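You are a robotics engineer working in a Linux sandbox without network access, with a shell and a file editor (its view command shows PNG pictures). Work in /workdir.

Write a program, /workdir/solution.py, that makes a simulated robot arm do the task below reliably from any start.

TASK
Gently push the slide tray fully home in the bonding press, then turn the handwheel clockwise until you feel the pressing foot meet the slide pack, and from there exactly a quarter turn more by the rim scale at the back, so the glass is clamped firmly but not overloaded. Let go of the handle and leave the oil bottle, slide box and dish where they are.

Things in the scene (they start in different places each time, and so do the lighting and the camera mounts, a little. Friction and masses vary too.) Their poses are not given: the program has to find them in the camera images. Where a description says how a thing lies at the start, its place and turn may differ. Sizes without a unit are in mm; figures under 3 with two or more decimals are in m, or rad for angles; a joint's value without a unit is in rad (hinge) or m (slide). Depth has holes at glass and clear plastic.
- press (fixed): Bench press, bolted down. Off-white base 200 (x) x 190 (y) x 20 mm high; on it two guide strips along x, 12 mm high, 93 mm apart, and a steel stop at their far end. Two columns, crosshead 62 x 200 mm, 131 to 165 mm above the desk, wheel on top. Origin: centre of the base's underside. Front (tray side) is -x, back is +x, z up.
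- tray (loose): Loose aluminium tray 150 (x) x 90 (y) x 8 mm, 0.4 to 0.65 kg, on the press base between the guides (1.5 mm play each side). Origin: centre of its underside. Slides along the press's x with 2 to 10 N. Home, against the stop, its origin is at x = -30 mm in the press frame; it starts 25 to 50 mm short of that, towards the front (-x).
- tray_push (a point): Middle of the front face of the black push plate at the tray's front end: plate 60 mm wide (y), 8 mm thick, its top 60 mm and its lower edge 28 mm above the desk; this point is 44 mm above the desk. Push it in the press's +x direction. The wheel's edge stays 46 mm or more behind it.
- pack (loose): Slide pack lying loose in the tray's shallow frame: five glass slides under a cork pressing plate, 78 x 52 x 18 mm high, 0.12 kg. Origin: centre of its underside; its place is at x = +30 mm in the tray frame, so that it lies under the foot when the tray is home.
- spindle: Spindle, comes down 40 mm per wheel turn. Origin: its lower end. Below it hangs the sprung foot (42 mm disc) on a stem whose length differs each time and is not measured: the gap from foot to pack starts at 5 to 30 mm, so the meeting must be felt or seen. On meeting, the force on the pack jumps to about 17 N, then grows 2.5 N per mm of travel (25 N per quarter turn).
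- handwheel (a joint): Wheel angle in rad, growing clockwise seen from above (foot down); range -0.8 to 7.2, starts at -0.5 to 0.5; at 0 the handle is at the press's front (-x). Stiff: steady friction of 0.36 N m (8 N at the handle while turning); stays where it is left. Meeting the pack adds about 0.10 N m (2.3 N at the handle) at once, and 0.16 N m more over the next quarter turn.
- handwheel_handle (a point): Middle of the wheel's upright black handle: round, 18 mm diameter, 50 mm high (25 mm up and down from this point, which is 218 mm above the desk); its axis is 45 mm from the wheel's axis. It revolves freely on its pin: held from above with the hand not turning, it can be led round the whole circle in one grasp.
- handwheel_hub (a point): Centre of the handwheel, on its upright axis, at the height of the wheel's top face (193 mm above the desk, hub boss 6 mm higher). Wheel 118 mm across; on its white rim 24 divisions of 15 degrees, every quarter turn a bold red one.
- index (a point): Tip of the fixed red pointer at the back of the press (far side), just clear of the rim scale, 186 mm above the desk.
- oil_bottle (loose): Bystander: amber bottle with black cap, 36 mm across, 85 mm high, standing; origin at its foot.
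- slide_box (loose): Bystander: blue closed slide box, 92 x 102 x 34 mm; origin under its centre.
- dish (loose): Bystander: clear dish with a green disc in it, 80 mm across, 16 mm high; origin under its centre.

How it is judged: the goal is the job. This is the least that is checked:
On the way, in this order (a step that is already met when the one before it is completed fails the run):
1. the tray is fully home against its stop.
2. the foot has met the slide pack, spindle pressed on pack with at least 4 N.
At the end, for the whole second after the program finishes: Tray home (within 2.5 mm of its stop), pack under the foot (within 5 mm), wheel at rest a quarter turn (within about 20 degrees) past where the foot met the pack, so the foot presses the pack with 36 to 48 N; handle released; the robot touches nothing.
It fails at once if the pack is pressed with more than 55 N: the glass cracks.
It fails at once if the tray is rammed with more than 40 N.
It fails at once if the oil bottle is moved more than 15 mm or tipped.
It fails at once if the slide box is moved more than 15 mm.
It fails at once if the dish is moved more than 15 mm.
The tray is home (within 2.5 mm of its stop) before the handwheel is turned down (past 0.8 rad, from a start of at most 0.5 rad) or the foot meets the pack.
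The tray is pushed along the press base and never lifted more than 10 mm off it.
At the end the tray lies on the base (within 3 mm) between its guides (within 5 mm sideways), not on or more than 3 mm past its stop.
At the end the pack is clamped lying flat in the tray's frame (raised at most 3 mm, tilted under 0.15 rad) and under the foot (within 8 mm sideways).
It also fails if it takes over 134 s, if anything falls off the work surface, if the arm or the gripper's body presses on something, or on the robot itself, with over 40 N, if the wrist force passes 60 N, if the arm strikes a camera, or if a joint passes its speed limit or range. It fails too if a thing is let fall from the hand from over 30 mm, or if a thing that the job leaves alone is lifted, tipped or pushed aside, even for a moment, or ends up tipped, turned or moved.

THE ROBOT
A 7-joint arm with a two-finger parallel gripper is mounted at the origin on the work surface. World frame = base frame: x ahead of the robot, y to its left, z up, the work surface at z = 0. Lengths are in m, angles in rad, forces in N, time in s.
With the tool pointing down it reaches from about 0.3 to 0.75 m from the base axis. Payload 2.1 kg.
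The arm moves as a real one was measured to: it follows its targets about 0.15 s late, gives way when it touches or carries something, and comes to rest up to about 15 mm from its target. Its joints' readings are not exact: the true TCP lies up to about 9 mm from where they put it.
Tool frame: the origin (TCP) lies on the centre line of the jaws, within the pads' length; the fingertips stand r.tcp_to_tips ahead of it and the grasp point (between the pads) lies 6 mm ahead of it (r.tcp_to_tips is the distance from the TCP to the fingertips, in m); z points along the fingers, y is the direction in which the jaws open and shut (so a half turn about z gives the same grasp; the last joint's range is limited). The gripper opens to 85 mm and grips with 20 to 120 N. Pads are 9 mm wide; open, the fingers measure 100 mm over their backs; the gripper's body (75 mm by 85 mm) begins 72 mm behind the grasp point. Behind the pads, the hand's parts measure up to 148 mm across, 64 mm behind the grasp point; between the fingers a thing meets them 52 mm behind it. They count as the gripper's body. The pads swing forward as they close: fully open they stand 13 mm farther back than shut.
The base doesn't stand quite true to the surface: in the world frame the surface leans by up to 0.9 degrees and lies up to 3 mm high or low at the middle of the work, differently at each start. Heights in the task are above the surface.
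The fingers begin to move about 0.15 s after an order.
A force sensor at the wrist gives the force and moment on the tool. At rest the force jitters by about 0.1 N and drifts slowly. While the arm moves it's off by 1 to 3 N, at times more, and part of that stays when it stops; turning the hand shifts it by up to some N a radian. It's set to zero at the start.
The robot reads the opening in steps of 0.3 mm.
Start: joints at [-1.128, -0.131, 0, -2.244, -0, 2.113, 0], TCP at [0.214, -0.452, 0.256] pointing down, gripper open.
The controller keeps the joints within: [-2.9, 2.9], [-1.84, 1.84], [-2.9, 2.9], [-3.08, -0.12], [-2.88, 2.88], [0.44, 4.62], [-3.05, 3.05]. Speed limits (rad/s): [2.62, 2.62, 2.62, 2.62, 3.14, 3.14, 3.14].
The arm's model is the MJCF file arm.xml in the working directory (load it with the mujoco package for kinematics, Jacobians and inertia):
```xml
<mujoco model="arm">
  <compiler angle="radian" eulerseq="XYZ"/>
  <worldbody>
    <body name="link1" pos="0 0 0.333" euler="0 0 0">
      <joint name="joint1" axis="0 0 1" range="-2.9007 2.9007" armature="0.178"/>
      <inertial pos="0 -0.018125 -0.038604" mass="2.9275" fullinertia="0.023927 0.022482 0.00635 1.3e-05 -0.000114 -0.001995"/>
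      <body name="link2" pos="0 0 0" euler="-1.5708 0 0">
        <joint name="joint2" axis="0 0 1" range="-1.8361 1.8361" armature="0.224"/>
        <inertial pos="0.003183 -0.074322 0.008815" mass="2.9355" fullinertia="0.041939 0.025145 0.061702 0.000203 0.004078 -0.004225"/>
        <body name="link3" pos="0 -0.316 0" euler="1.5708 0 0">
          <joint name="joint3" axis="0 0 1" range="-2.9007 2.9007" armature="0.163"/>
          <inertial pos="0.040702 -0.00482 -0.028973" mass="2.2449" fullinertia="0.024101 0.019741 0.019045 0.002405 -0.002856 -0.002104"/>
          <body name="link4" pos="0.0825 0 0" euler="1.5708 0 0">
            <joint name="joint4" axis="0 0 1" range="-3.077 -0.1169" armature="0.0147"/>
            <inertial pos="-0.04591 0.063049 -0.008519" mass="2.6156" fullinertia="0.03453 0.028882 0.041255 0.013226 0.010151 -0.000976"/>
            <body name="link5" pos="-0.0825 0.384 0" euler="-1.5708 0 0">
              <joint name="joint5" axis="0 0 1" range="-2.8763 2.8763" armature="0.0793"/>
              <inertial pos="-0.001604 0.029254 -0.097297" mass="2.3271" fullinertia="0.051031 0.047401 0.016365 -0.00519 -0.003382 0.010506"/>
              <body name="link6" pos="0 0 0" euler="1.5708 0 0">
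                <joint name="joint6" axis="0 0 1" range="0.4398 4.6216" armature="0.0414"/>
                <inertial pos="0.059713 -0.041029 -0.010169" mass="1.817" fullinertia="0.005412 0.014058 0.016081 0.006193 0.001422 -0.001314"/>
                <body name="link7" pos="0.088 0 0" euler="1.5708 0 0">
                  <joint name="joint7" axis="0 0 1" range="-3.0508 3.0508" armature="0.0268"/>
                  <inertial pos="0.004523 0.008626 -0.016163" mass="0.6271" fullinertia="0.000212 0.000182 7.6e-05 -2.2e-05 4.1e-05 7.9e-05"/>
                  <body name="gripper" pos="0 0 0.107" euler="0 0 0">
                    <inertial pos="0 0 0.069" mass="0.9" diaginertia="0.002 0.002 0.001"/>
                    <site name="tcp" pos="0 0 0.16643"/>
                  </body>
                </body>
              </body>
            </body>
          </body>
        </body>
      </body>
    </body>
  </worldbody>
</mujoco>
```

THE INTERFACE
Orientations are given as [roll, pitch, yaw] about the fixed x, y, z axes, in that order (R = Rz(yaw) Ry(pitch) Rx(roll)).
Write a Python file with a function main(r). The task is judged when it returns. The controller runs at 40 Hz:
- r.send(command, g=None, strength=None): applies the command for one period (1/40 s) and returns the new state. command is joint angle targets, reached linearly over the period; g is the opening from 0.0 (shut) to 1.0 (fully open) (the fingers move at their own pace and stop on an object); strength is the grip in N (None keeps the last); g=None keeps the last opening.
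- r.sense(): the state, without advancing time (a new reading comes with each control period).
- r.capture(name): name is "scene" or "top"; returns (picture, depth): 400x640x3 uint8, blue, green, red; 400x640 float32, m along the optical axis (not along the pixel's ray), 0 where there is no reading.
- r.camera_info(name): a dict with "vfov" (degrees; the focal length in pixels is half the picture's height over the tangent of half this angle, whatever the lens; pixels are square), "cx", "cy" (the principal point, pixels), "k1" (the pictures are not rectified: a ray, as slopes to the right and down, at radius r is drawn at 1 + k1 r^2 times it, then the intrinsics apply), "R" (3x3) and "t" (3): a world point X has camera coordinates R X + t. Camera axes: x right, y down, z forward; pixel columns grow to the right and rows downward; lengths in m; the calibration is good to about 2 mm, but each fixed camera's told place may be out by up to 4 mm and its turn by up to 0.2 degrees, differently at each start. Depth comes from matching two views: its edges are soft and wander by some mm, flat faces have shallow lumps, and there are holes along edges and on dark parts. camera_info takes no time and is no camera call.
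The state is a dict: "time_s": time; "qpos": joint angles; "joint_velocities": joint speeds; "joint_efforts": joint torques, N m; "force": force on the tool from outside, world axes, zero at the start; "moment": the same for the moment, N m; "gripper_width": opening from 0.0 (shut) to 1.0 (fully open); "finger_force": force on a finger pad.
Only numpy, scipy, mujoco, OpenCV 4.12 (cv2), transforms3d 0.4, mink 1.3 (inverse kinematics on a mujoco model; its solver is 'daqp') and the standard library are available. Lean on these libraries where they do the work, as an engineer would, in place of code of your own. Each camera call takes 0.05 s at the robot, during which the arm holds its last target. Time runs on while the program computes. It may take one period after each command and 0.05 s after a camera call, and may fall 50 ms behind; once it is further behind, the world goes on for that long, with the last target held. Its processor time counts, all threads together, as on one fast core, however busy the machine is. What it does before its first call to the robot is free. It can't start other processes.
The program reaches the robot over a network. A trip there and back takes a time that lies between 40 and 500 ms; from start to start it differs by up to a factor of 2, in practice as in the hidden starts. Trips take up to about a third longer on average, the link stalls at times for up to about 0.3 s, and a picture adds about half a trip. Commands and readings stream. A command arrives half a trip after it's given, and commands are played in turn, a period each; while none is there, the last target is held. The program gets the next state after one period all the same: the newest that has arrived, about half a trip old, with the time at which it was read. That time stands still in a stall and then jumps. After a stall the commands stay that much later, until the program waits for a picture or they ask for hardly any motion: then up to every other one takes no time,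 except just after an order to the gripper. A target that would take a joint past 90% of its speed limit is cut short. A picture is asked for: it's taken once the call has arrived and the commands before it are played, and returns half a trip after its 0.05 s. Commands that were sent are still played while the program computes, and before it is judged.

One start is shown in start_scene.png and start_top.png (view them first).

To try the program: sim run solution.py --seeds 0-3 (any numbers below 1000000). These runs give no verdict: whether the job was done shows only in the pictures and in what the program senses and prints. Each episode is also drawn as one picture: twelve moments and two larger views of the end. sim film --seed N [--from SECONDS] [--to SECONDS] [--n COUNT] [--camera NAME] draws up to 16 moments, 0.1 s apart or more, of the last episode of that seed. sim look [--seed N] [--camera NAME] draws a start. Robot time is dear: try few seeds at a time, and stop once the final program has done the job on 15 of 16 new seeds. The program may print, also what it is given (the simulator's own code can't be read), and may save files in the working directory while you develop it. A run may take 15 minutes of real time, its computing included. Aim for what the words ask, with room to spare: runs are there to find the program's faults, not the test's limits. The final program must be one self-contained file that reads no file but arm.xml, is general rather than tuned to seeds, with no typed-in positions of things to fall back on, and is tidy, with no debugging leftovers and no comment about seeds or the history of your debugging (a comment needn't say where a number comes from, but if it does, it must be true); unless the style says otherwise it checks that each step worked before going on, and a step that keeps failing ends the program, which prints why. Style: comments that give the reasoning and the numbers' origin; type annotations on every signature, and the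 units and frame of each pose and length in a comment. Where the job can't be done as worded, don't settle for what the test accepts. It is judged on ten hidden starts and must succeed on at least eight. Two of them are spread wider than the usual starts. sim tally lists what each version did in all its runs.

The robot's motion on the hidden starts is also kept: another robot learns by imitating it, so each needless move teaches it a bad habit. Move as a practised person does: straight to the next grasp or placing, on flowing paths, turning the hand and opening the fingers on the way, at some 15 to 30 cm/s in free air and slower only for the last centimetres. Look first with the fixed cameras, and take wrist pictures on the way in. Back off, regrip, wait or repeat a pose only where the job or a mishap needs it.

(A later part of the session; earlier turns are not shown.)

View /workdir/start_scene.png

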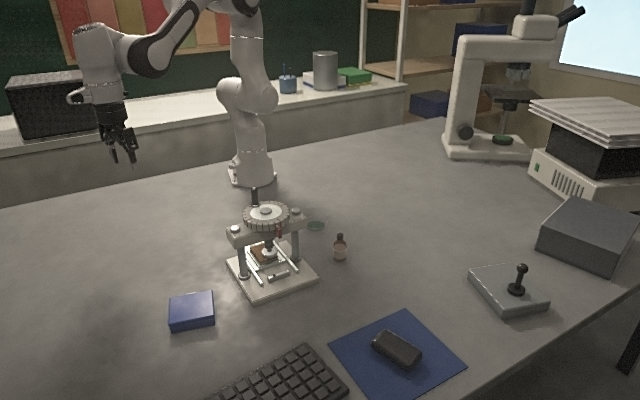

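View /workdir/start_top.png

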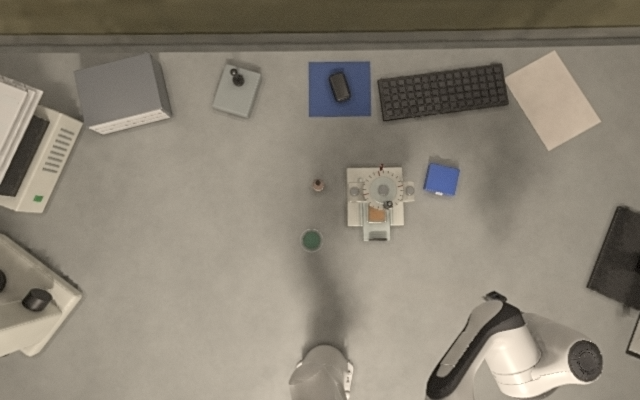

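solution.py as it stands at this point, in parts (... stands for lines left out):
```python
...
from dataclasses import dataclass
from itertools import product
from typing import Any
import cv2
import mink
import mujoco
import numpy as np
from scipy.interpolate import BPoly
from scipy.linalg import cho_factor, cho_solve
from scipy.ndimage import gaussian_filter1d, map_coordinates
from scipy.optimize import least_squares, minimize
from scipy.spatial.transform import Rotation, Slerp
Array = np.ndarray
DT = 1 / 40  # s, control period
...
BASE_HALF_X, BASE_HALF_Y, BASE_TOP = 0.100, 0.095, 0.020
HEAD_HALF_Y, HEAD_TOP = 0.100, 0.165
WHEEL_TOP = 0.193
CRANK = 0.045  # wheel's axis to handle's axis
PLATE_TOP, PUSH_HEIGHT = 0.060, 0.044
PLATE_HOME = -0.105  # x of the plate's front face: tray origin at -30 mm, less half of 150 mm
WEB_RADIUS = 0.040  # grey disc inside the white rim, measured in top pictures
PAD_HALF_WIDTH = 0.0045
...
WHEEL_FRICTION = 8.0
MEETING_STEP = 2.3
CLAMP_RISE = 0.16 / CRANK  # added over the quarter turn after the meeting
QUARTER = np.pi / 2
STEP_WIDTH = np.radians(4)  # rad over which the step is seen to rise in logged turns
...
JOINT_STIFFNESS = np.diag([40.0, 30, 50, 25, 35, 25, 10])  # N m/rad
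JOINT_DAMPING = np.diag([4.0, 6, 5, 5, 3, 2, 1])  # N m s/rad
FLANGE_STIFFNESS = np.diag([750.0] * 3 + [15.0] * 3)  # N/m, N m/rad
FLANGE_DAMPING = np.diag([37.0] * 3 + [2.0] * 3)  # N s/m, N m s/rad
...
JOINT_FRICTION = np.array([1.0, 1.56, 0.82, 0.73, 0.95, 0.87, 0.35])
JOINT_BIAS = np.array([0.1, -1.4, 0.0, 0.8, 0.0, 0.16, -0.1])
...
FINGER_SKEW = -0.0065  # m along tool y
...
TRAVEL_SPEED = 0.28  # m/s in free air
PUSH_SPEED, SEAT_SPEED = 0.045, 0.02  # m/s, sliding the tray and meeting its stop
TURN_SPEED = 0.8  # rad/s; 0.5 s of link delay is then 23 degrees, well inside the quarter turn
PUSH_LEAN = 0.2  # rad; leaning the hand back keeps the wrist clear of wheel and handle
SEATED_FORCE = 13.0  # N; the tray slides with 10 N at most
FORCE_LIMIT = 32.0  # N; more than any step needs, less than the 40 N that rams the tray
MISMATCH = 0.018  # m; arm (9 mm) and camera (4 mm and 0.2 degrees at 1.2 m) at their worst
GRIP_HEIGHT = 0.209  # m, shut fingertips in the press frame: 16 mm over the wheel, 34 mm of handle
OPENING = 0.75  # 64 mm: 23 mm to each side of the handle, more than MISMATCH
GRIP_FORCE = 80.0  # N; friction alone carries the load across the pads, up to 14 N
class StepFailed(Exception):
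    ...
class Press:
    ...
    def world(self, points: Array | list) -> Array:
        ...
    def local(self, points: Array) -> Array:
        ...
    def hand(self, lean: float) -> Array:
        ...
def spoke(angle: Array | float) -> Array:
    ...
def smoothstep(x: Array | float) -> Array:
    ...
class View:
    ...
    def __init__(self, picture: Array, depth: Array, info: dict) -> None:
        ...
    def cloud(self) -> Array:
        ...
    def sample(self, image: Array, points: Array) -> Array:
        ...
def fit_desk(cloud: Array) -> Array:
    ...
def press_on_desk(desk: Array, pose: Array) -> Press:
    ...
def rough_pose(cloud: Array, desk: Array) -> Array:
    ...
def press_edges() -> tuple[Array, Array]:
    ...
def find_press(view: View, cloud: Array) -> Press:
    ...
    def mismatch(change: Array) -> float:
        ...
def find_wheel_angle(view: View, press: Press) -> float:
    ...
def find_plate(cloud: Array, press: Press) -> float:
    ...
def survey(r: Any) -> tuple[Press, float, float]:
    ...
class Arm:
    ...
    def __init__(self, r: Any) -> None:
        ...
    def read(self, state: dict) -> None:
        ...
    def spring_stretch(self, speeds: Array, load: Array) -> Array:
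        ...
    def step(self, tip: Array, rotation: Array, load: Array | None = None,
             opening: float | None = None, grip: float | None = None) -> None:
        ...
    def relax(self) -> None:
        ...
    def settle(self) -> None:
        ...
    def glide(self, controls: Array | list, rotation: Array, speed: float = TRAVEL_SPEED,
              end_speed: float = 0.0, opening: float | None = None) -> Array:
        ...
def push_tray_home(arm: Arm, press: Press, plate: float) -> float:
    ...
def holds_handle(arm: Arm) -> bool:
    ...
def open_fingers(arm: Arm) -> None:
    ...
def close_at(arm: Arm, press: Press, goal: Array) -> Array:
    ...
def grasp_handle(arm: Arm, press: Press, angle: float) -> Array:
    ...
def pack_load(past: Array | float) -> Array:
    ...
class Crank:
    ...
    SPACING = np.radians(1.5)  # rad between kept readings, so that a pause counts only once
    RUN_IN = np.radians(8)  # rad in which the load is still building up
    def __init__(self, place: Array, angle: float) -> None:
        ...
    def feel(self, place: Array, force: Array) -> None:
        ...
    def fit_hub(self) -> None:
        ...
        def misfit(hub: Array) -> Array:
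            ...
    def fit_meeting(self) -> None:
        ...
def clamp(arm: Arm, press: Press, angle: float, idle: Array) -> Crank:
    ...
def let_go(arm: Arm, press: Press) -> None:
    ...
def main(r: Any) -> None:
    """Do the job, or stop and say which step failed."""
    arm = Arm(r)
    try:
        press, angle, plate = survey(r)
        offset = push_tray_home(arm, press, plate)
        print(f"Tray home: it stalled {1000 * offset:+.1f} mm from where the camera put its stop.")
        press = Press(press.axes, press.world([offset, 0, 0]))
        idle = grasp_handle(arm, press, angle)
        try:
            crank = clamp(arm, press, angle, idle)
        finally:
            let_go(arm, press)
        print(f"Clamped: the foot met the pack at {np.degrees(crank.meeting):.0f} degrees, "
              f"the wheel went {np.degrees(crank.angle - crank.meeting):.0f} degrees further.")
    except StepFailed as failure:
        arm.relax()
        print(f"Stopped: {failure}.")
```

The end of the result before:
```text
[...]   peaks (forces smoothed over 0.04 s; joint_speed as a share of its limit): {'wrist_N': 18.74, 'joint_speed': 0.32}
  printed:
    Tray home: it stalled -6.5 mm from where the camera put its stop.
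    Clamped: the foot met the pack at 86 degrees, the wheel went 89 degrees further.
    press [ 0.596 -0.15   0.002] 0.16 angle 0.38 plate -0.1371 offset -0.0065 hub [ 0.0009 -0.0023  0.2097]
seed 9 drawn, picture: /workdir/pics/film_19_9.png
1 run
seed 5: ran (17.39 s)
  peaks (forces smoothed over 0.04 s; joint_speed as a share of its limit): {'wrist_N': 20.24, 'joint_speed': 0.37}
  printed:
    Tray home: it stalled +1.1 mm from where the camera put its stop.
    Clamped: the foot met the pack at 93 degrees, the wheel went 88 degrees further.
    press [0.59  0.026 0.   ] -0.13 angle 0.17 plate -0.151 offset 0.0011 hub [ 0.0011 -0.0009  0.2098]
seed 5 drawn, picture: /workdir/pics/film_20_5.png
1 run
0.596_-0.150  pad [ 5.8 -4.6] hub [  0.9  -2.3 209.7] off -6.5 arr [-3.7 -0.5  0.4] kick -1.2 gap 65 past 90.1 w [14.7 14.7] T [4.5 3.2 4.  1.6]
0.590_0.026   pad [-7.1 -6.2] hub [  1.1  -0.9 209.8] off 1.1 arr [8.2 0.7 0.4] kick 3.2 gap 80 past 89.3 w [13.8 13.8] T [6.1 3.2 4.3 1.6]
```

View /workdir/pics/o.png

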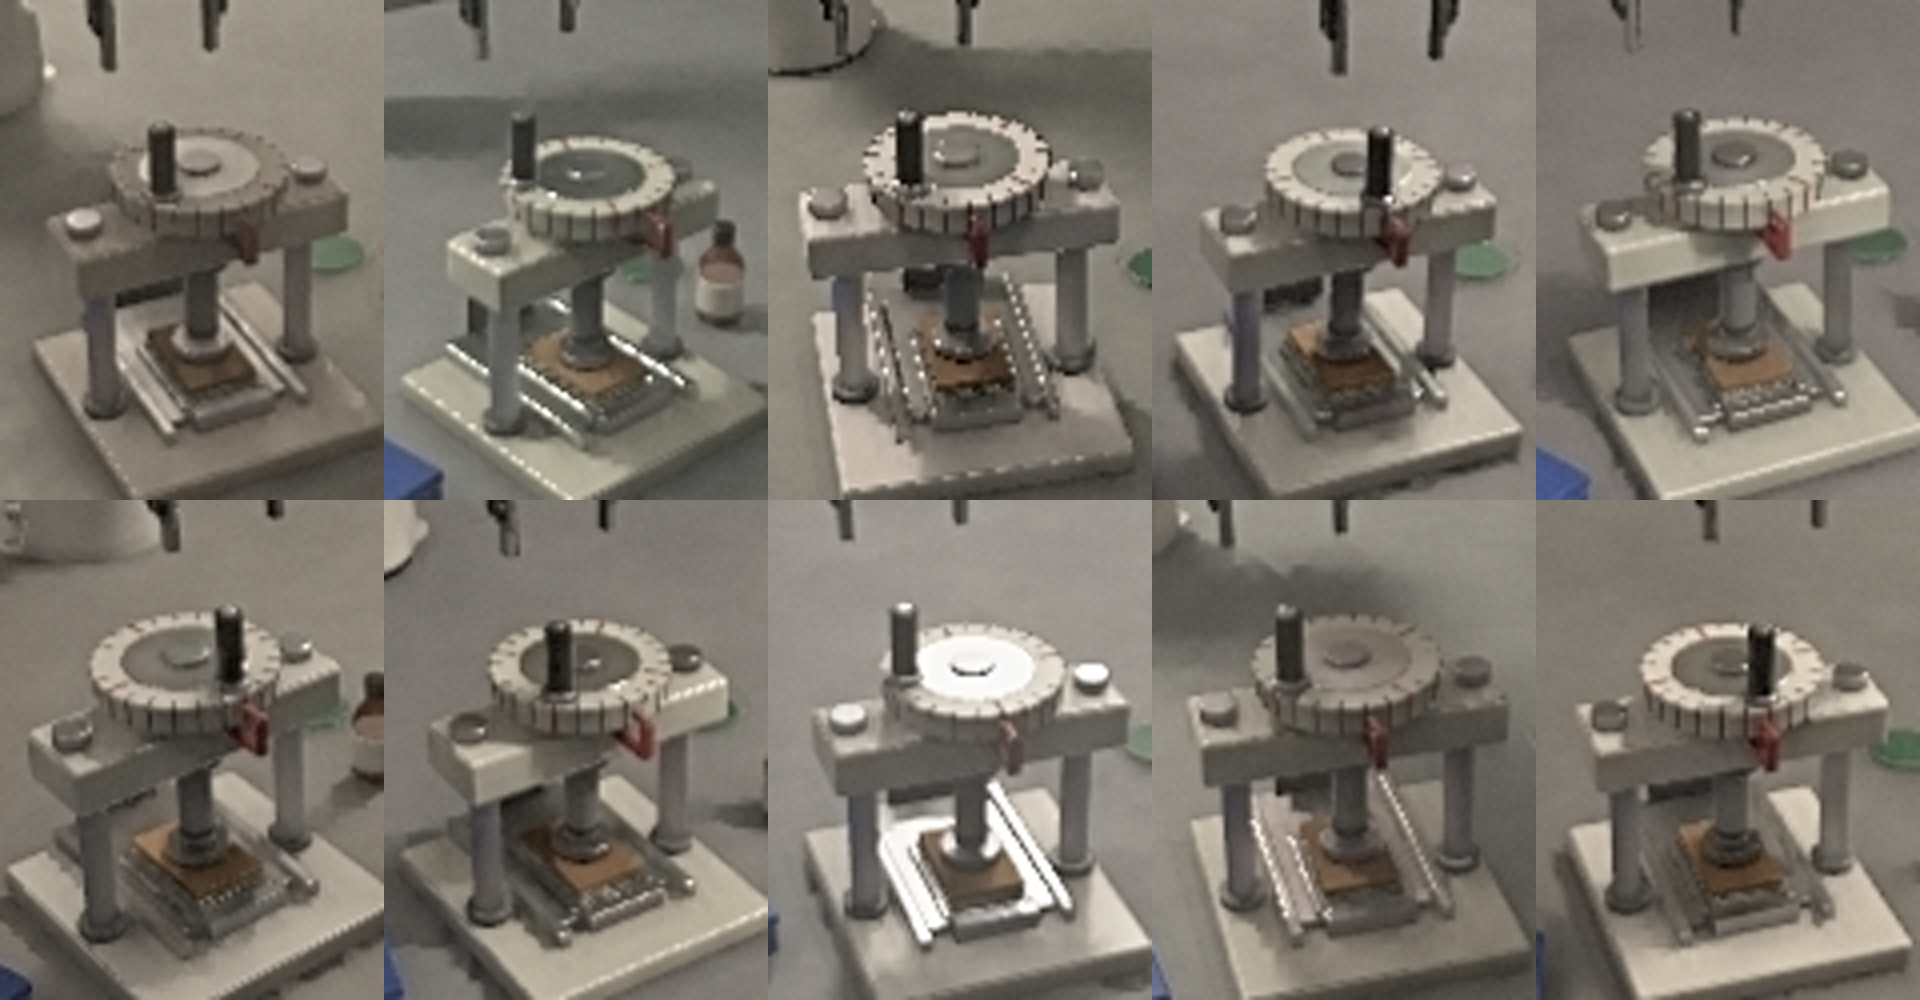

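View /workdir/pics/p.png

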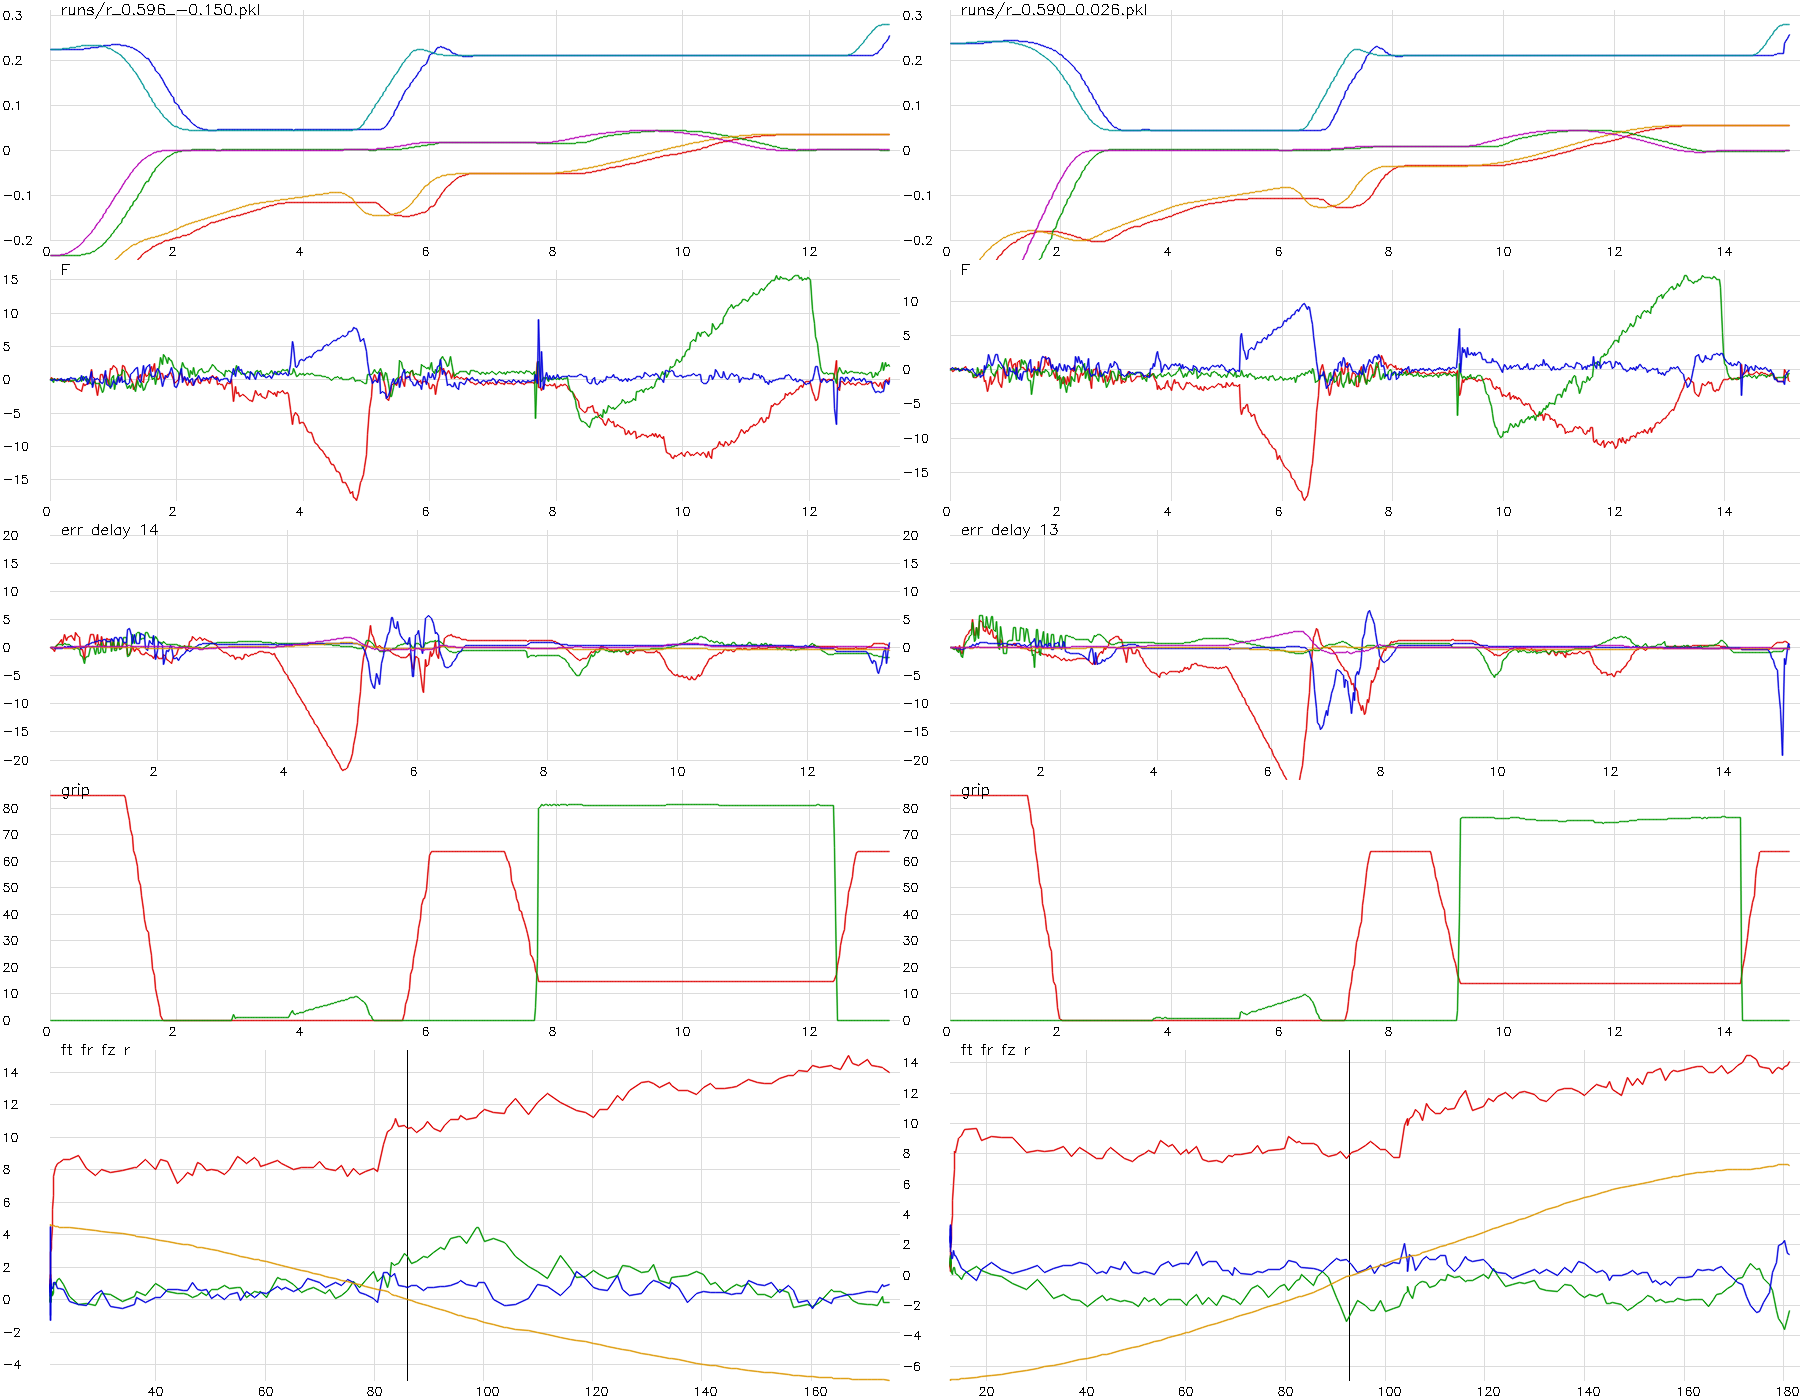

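```bash
cd /workdir; sed 's/press.world(\[offset, 0, 0\]))/press.world([offset - 0.013, 0, 0]))/' solution.py | cat - tail.py > dev.py; sim run dev.py --seeds 9; sed -n '/^# -* moving/,$p' solution.py; awk 'length>100{print FILENAME": "FNR}' solution.py
```

```text
seed 9: ran (19.62 s)
  peaks (forces smoothed over 0.04 s; joint_speed as a share of its limit): {'wrist_N': 18.74, 'joint_speed': 0.32}
  printed:
    Tray home: it stalled -6.5 mm from where the camera put its stop.
    The pads missed the handle.
    Clamped: the foot met the pack at 86 degrees, the wheel went 89 degrees further.
    press [ 0.596 -0.15   0.002] 0.16 angle 0.38 plate -0.1371 offset -0.0065 hub [ 0.0075 -0.0023  0.2088]
seed 9 drawn, picture: /workdir/pics/film_21_9.png
1 run
# ---------------------------------------------------------------------------- moving


class Arm:
    """Leads the shut fingertips' point along paths, making up for the soft servo.

    Left alone the servo sticks up to 15 mm short and yields about 1 mm per N, and the link
    is too slow to cure that by feedback. So each target is set ahead of the wanted pose by
    just the spring stretch that friction, damping, inertia and the expected load will take.
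    """

    def __init__(self, r: Any) -> None:
        self.r = r
        self.model = mujoco.MjModel.from_xml_path("arm.xml")
        self.plan = mink.Configuration(self.model)
        self.data = mujoco.MjData(self.model)
        self.reach_task = mink.FrameTask("tcp", "site", position_cost=1.0, orientation_cost=0.5)
        # Joint 3 stays at 0, which keeps the elbow up and takes up the spare freedom.
        self.elbow_task = mink.PostureTask(self.model, cost=[0, 0, 0.1, 0, 0, 0, 0])
        self.elbow_task.set_target(np.zeros(7))
        self.tcp_to_tip = np.array([0.0, FINGER_SKEW, r.tcp_to_tips])  # m, tool frame
        self.read(r.sense())
        self.plan.update(self.state["qpos"])
        self.aim, self.aim_rotation = self.tip, self.rotation  # last wanted pose, world (m)
        self.speeds = np.zeros(7)  # rad/s, planned
        self.lead = np.zeros(7)  # rad, target less planned angle

    def read(self, state: dict) -> None:
        """Keep a state, with the world pose of the fingertips (m) that its joints give."""
        self.state = state
        self.data.qpos[:] = state["qpos"]
        mujoco.mj_kinematics(self.model, self.data)
        tcp = self.data.site("tcp")
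        self.rotation = tcp.xmat.reshape(3, 3).copy()
        self.tip = tcp.xpos + self.rotation @ self.tcp_to_tip

    def spring_stretch(self, speeds: Array, load: Array) -> Array:
        """Joint offsets (rad) that drive the plan at `speeds` and exert `load` (N, world)."""
        model, data = self.model, self.plan.data
        flange, tcp = np.zeros((6, 7)), np.zeros((3, 7))
        mujoco.mj_jacBody(model, data, flange[:3], flange[3:], model.body("gripper").id)
        mujoco.mj_jacSite(model, data, tcp, None, model.site("tcp").id)
        inertial = np.zeros(7)
        mujoco.mj_makeM(model, data)
        # Smooth paths stay under 8 rad/s^2; the cap keeps an abrupt stop from kicking the arm.
        mujoco.mj_mulM(model, data, inertial, np.clip((speeds - self.speeds) / DT, -8, 8))
        torque = (inertial + (JOINT_DAMPING + flange.T @ FLANGE_DAMPING @ flange) @ speeds
                  + JOINT_FRICTION * np.tanh(speeds / 0.01) + JOINT_BIAS + tcp.T @ load)
        return np.linalg.solve(JOINT_STIFFNESS + flange.T @ FLANGE_STIFFNESS @ flange, torque)

    def step(self, tip: Array, rotation: Array, load: Array | None = None,
             opening: float | None = None, grip: float | None = None) -> None:
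        """One period towards a world pose (m), exerting `load` (N, world) on what is held."""
        self.aim, self.aim_rotation = tip, rotation
        before = self.plan.q
        self.reach_task.set_target(mink.SE3.from_rotation_and_translation(
            mink.SO3.from_matrix(rotation), tip - rotation @ self.tcp_to_tip))
        for _ in range(2):
            change = mink.solve_ik(self.plan, [self.reach_task, self.elbow_task], 1.0, "daqp", 1e-5)
            self.plan.integrate_inplace(change, 1.0)
        speeds = (self.plan.q - before) / DT
        stretch = self.spring_stretch(speeds, np.zeros(3) if load is None else load)
        self.speeds = speeds
        self.lead += 0.4 * (stretch - self.lead)  # rounds off the jumps at friction reversals
        low, high = self.model.jnt_range.T
        target = np.clip(self.plan.q + self.lead, low + 0.04, high - 0.04)
        self.read(self.r.send(target, opening, grip))

    def relax(self) -> None:
        """Take 0.3 s to bring the aim to where the hand really is, so that it stops pressing."""
        start, end = self.aim, self.tip
        for share in smoothstep(np.linspace(0, 1, 13)[1:]):
            self.step(start + share * (end - start), self.aim_rotation)

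    def settle(self) -> None:
        """Keep the pose until the readings, which come a link's trip late, show the arrival."""
        for _ in range(round(1.5 / DT)):
            self.step(self.aim, self.aim_rotation)
            still = np.abs(self.state["joint_velocities"]).max() < 0.01
            if still and np.linalg.norm(self.tip - self.aim) < 0.01:
                return

    def glide(self, controls: Array | list, rotation: Array, speed: float = TRAVEL_SPEED,
              end_speed: float = 0.0, opening: float | None = None) -> Array:
        """Follow a Bezier curve from the last pose through world control points (m).

        The hand turns to `rotation` on the way, and the fingers get their order a third of
        the way along. Returns the median force (N, world) of the last 0.4 s.
        """
        curve = BPoly(np.vstack([self.aim, controls])[:, None], [0, 1])(np.linspace(0, 1, 2000))
        distances = np.r_[0, np.cumsum(np.linalg.norm(np.diff(curve, axis=0), axis=1))]
        length = distances[-1]
        rise, fall = 0.5, 0.9  # s to get up to speed and to slow down
        if length < speed * (rise + fall) / 2:
            rise = fall = 0.35
        duration = max(rise + fall, (length - end_speed * fall / 2) / speed + (rise + fall) / 2)
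        times = np.arange(DT, duration + DT, DT)
        speeds = speed * smoothstep(times / rise)
        speeds += (end_speed - speeds) * smoothstep((times - duration) / fall + 1)
        turn = Slerp([0, 1], Rotation.from_matrix([self.aim_rotation, rotation]))
        forces = []
        for share in np.cumsum(speeds) / speeds.sum():
            tip = np.array([np.interp(share * length, distances, axis) for axis in curve.T])
            self.step(tip, turn(smoothstep(share / 0.9)).as_matrix(),
                      opening=opening if share > 1 / 3 else None)
            forces.append(self.state["force"])
            if np.linalg.norm(forces[-1]) > FORCE_LIMIT:
                raise StepFailed("the hand ran into something")
        return np.median(forces[-16:], axis=0)


# ---------------------------------------------------------------------------- the job


def push_tray_home(arm: Arm, press: Press, plate: float) -> float:
    """Push the plate, at press x = `plate` (m), until the tray stalls on its stop.

    Returns how far behind the camera's press (m along press x) the arm finds the real one.
    """
    hand = press.hand(PUSH_LEAN)
    edge = PAD_HALF_WIDTH * np.cos(PUSH_LEAN)  # m from the tips' centre to their leading edge
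    home = PLATE_HOME - edge
    x = plate - edge - MISMATCH
    # Swing round the base well above the 85 mm bottle, and come down just before the plate.
    above = press.world([x - 0.03, 0, 0.26])
    swing = (arm.aim + above) / 2
    swing[:2] *= 0.55 / np.hypot(*swing[:2])  # m from the base: keeps the elbow off its limit
    descent = press.world([[x - 0.04, 0, 0.12], [x - 0.04, 0, PUSH_HEIGHT], [x, 0, PUSH_HEIGHT]])
    idle = arm.glide(np.vstack([swing, above, descent]), hand, end_speed=PUSH_SPEED, opening=0.0)

    reached = []  # m, press x of the tips in each reading
    # The servo yields about 1 mm per N, so the aim must run that far past the stop.
    while x < home + MISMATCH + 0.025:
        x += DT * np.interp(x, [home - MISMATCH, home - 0.008], [PUSH_SPEED, SEAT_SPEED])
        arm.step(press.world([x, 0, PUSH_HEIGHT]), hand)
        reached.append(press.local(arm.tip)[0])
        force = (idle - arm.state["force"]) @ press.axes[:, 0]
        stalled = np.ptp(reached[-8:]) < 0.001  # sliding freely would make it 3.5 mm
        if force > FORCE_LIMIT or (force > SEATED_FORCE and stalled):
            offset = reached[-1] - home
            if abs(offset) > MISMATCH:
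                raise StepFailed(f"the tray stalled {1000 * offset:+.0f} mm from its stop")
            return offset
    raise StepFailed("the tray's stop was never felt")


def holds_handle(arm: Arm) -> bool:
    """Squeezed flat between the pads, the 18 mm handle reads as about 15 mm."""
    return 0.013 < 0.085 * arm.state["gripper_width"] < 0.021


def open_fingers(arm: Arm) -> None:
    """Open, relaxing first so that the freed arm does not spring against the handle."""
    arm.relax()
    for _ in range(round(2 / DT)):
        if arm.state["gripper_width"] > OPENING / 2:
            return
        arm.step(arm.aim, arm.aim_rotation, opening=OPENING)
    raise StepFailed("the fingers did not open")


def close_at(arm: Arm, press: Press, goal: Array) -> Array:
    """Close with the tips at `goal` (m, press frame); returns the free hand's force (N, world)."""
    arm.settle()
    for _ in range(3):
        # Along the jaws the grasp centres itself; across the pads and in height it cannot.
        error = (goal - press.local(arm.tip)) * [1, 0, 1]
        if abs(error[0]) < 0.0025 and abs(error[2]) < 0.004:
            break
        arm.glide([arm.aim + press.axes @ error], arm.aim_rotation)
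        arm.settle()
    # A slow, light closing lets the arm be drawn onto the handle without a knock.
    forces = []
    for opening in np.linspace(OPENING, 0.0, 28):
        arm.step(arm.aim, arm.aim_rotation, opening=opening, grip=20.0)
        forces.append(arm.state["force"])
    for _ in range(round(1.5 / DT)):
        arm.step(arm.aim, arm.aim_rotation, grip=GRIP_FORCE)
        if arm.state["finger_force"] > 0.7 * GRIP_FORCE:
            break
    return np.mean(forces[:8], axis=0)  # read before the fingers reach the handle


def grasp_handle(arm: Arm, press: Press, angle: float) -> Array:
    """Rise before the wheel, slip the open fingers round the handle at `angle` (rad), close.

    Returns the force reading (N, world) of the free hand, the zero for the turn.
    """
    hand = press.hand(0.0)
    handle = CRANK * spoke(angle) + [0, 0, GRIP_HEIGHT]  # m, press frame
    # The doubled first point backs the pads off before they rise, or they would lift the tray.
    front = PLATE_HOME - 0.035
    arm.glide(press.world([[front, 0, PUSH_HEIGHT], [front, 0, PUSH_HEIGHT], [front, 0, 0.17],
                           [front, handle[1], GRIP_HEIGHT + 0.05],
                           handle + [-0.04, 0, 0.02], handle]), hand, speed=0.22, opening=OPENING)
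    # A miss can only be across the pads, so further tries are made to either side.
    for shift in (0.0, 0.007, -0.007):  # m along press x
        goal = handle + [shift, 0, 0]
        if shift:
            arm.glide([press.world(goal)], hand)
        idle = close_at(arm, press, goal)
        if holds_handle(arm):
            return idle
        print("The pads missed the handle.")
        open_fingers(arm)
    raise StepFailed("three grasps missed the handle")


def pack_load(past: Array | float) -> Array:
    """Force (N) that the pack adds at the handle, `past` rad after the meeting."""
    past = np.maximum(past, 0.0)
    return MEETING_STEP * np.minimum(past / STEP_WIDTH, 1.0) + CLAMP_RISE * past / QUARTER


class Crank:
    """What the hand has felt of the wheel: its centre, its angle and where the foot met."""

    SPACING = np.radians(1.5)  # rad between kept readings, so that a pause counts only once
    RUN_IN = np.radians(8)  # rad in which the load is still building up

    def __init__(self, place: Array, angle: float) -> None:
        """`place`: the held handle (m, press frame); `angle`: its angle as seen (rad)."""
        self.start = self.angle = self.meeting = angle
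        self.hub = self.first_hub = place - CRANK * spoke(angle)  # m, press frame
        self.places, self.forces = [place], [np.zeros(3)]
        self.met = False

    def feel(self, place: Array, force: Array) -> None:
        """Take in the handle's place (m) and the force put on it (N), both in the press frame."""
        x, y, _ = place - self.hub
        self.angle = np.unwrap([self.angle, np.arctan2(y, -x)])[1]
        if (place - self.places[-1]) @ spoke(self.angle + QUARTER) > CRANK * self.SPACING:
            self.places.append(place)
            self.forces.append(force)
            self.fit_hub()
            self.fit_meeting()

    def fit_hub(self) -> None:
        """The held hand traces the true circle; the first guess only steadies a short arc."""
        places = np.array(self.places)[:, :2]

        def misfit(hub: Array) -> Array:
            return np.r_[np.linalg.norm(places - hub, axis=1) - CRANK, 0.4 * (hub - self.first_hub[:2])]

        self.hub = np.r_[least_squares(misfit, self.hub[:2], method="lm").x, self.hub[2]]

    def fit_meeting(self) -> None:
        """Find the meeting angle that best explains all the force along the circle so far.

        The model is friction plus pack_load, fitted by generalised least squares. Until a
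        candidate shows most of the expected size, the meeting is put at the newest angle; a
        bump that looks like the step is dropped again when it does not last.
        """
        spokes = np.array(self.places) - self.hub
        angles = np.unwrap(np.arctan2(spokes[:, 1], -spokes[:, 0]))
        along = (np.array(self.forces) * spoke(angles + QUARTER)).sum(1) - WHEEL_FRICTION
        steady = angles > angles[0] + self.RUN_IN
        angles, along = angles[steady], along[steady]
        self.meeting, self.met = self.angle, False
        if len(angles) < 12:
            return
        # Errors (N) and their reach along the arc (rad): jitter, ripple, slow wander and the
        # sensor's offset, then the spread in friction. Slow errors cannot mimic a sharp step.
        apart = np.abs(angles - angles[:, None])
        covariance = (0.25**2 * np.eye(len(angles)) + 0.3**2 * np.exp(-apart / 0.1)
                      + 0.7**2 * np.exp(-(apart / 0.7) ** 2) + 1.5**2 * np.cos(apart) + 2.0**2)
        candidates = angles[6:-4]  # each needs a few readings on both sides
        loads = pack_load(angles - candidates[:, None])
        filtered = cho_solve(cho_factor(covariance), loads.T).T
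        match, size = filtered @ along, (filtered * loads).sum(1)
        best = np.argmax(2 * match - size)  # the drop in the weighted sum of squares
        # In logged turns noise reached 0.42 of the expected size, real meetings 0.8 or more.
        if match[best] > 0.6 * size[best]:
            self.meeting, self.met = candidates[best], True
        # Should the step have gone unrecognised: the glass cracks at a rise of about 7.7 N.
        elif np.median(along[-6:]) - np.median(along[:12]) > 7.0:
            raise StepFailed("the wheel grew stiff without a clear meeting")


def clamp(arm: Arm, press: Press, angle: float, idle: Array) -> Crank:
    """Lead the handle from `angle` (rad) to a quarter turn past the meeting.

    `idle` is the force reading (N, world) of the free hand.
    """
    hand = arm.rotation  # the grasp has set the hand true to the handle
    crank = Crank(press.local(arm.tip), angle)
    hub = press.local(arm.aim) - CRANK * spoke(angle)  # m, press frame; eased onto crank.hub
    slack = Slerp([0, 1], Rotation.from_matrix([arm.aim_rotation, hand]))
    speed, load = 0.0, np.zeros(3)
    braking = 1.2  # rad/s^2
    for tick in range(round(30 / DT)):
        goal = crank.meeting + QUARTER
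        if crank.met and crank.angle > goal - np.radians(2):
            return crank
        # The largest gap, 30 mm at 40 mm a turn, closes in three quarter turns.
        if crank.meeting > crank.start + 3 * QUARTER + 0.5:
            raise StepFailed("the foot was not felt to meet the pack")
        # Brake towards the goal, plus the 2 degrees by which the loaded hand trails its aim,
        # then creep until the readings show the wheel there too.
        left = max(goal + np.radians(2) - angle, 0.0)
        allowed = np.clip(np.sqrt(2 * braking * left), 0.08, TURN_SPEED)
        speed = min(speed + 2.0 * DT, allowed)
        angle += speed * DT
        hub += 0.1 * (crank.hub - hub)
        onset = smoothstep(tick * DT / 0.4)
        effort = WHEEL_FRICTION + (pack_load(angle - crank.meeting) if crank.met else 0.0)
        load += 0.25 * (onset * effort * press.axes @ spoke(angle + QUARTER) - load)
        arm.step(press.world(hub + CRANK * spoke(angle)), slack(onset).as_matrix(), load)
        force = (idle - arm.state["force"]) @ press.axes
        crank.feel(press.local(arm.tip), force)
        if not holds_handle(arm):
            raise StepFailed("the handle slipped out of the pads")
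        if np.linalg.norm(force) > FORCE_LIMIT or angle - crank.angle > 1.2:
            raise StepFailed("the wheel does not follow the hand")
    raise StepFailed("the wheel never reached its goal")


def let_go(arm: Arm, press: Press) -> None:
    """Open, and lift the fingers 70 mm: twice their overlap with the handle."""
    open_fingers(arm)
    arm.glide([arm.aim + 0.07 * press.axes[:, 2]], arm.aim_rotation, speed=0.18)


def main(r: Any) -> None:
    """Do the job, or stop and say which step failed."""
    arm = Arm(r)
    try:
        press, angle, plate = survey(r)
        offset = push_tray_home(arm, press, plate)
        print(f"Tray home: it stalled {1000 * offset:+.1f} mm from where the camera put its stop.")
        press = Press(press.axes, press.world([offset, 0, 0]))
        idle = grasp_handle(arm, press, angle)
        try:
            crank = clamp(arm, press, angle, idle)
        finally:
            let_go(arm, press)
        print(f"Clamped: the foot met the pack at {np.degrees(crank.meeting):.0f} degrees, "
              f"the wheel went {np.degrees(crank.angle - crank.meeting):.0f} degrees further.")
    except StepFailed as failure:
        arm.relax()
        print(f"Stopped: {failure}.")
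solution.py: 213
solution.py: 506
```

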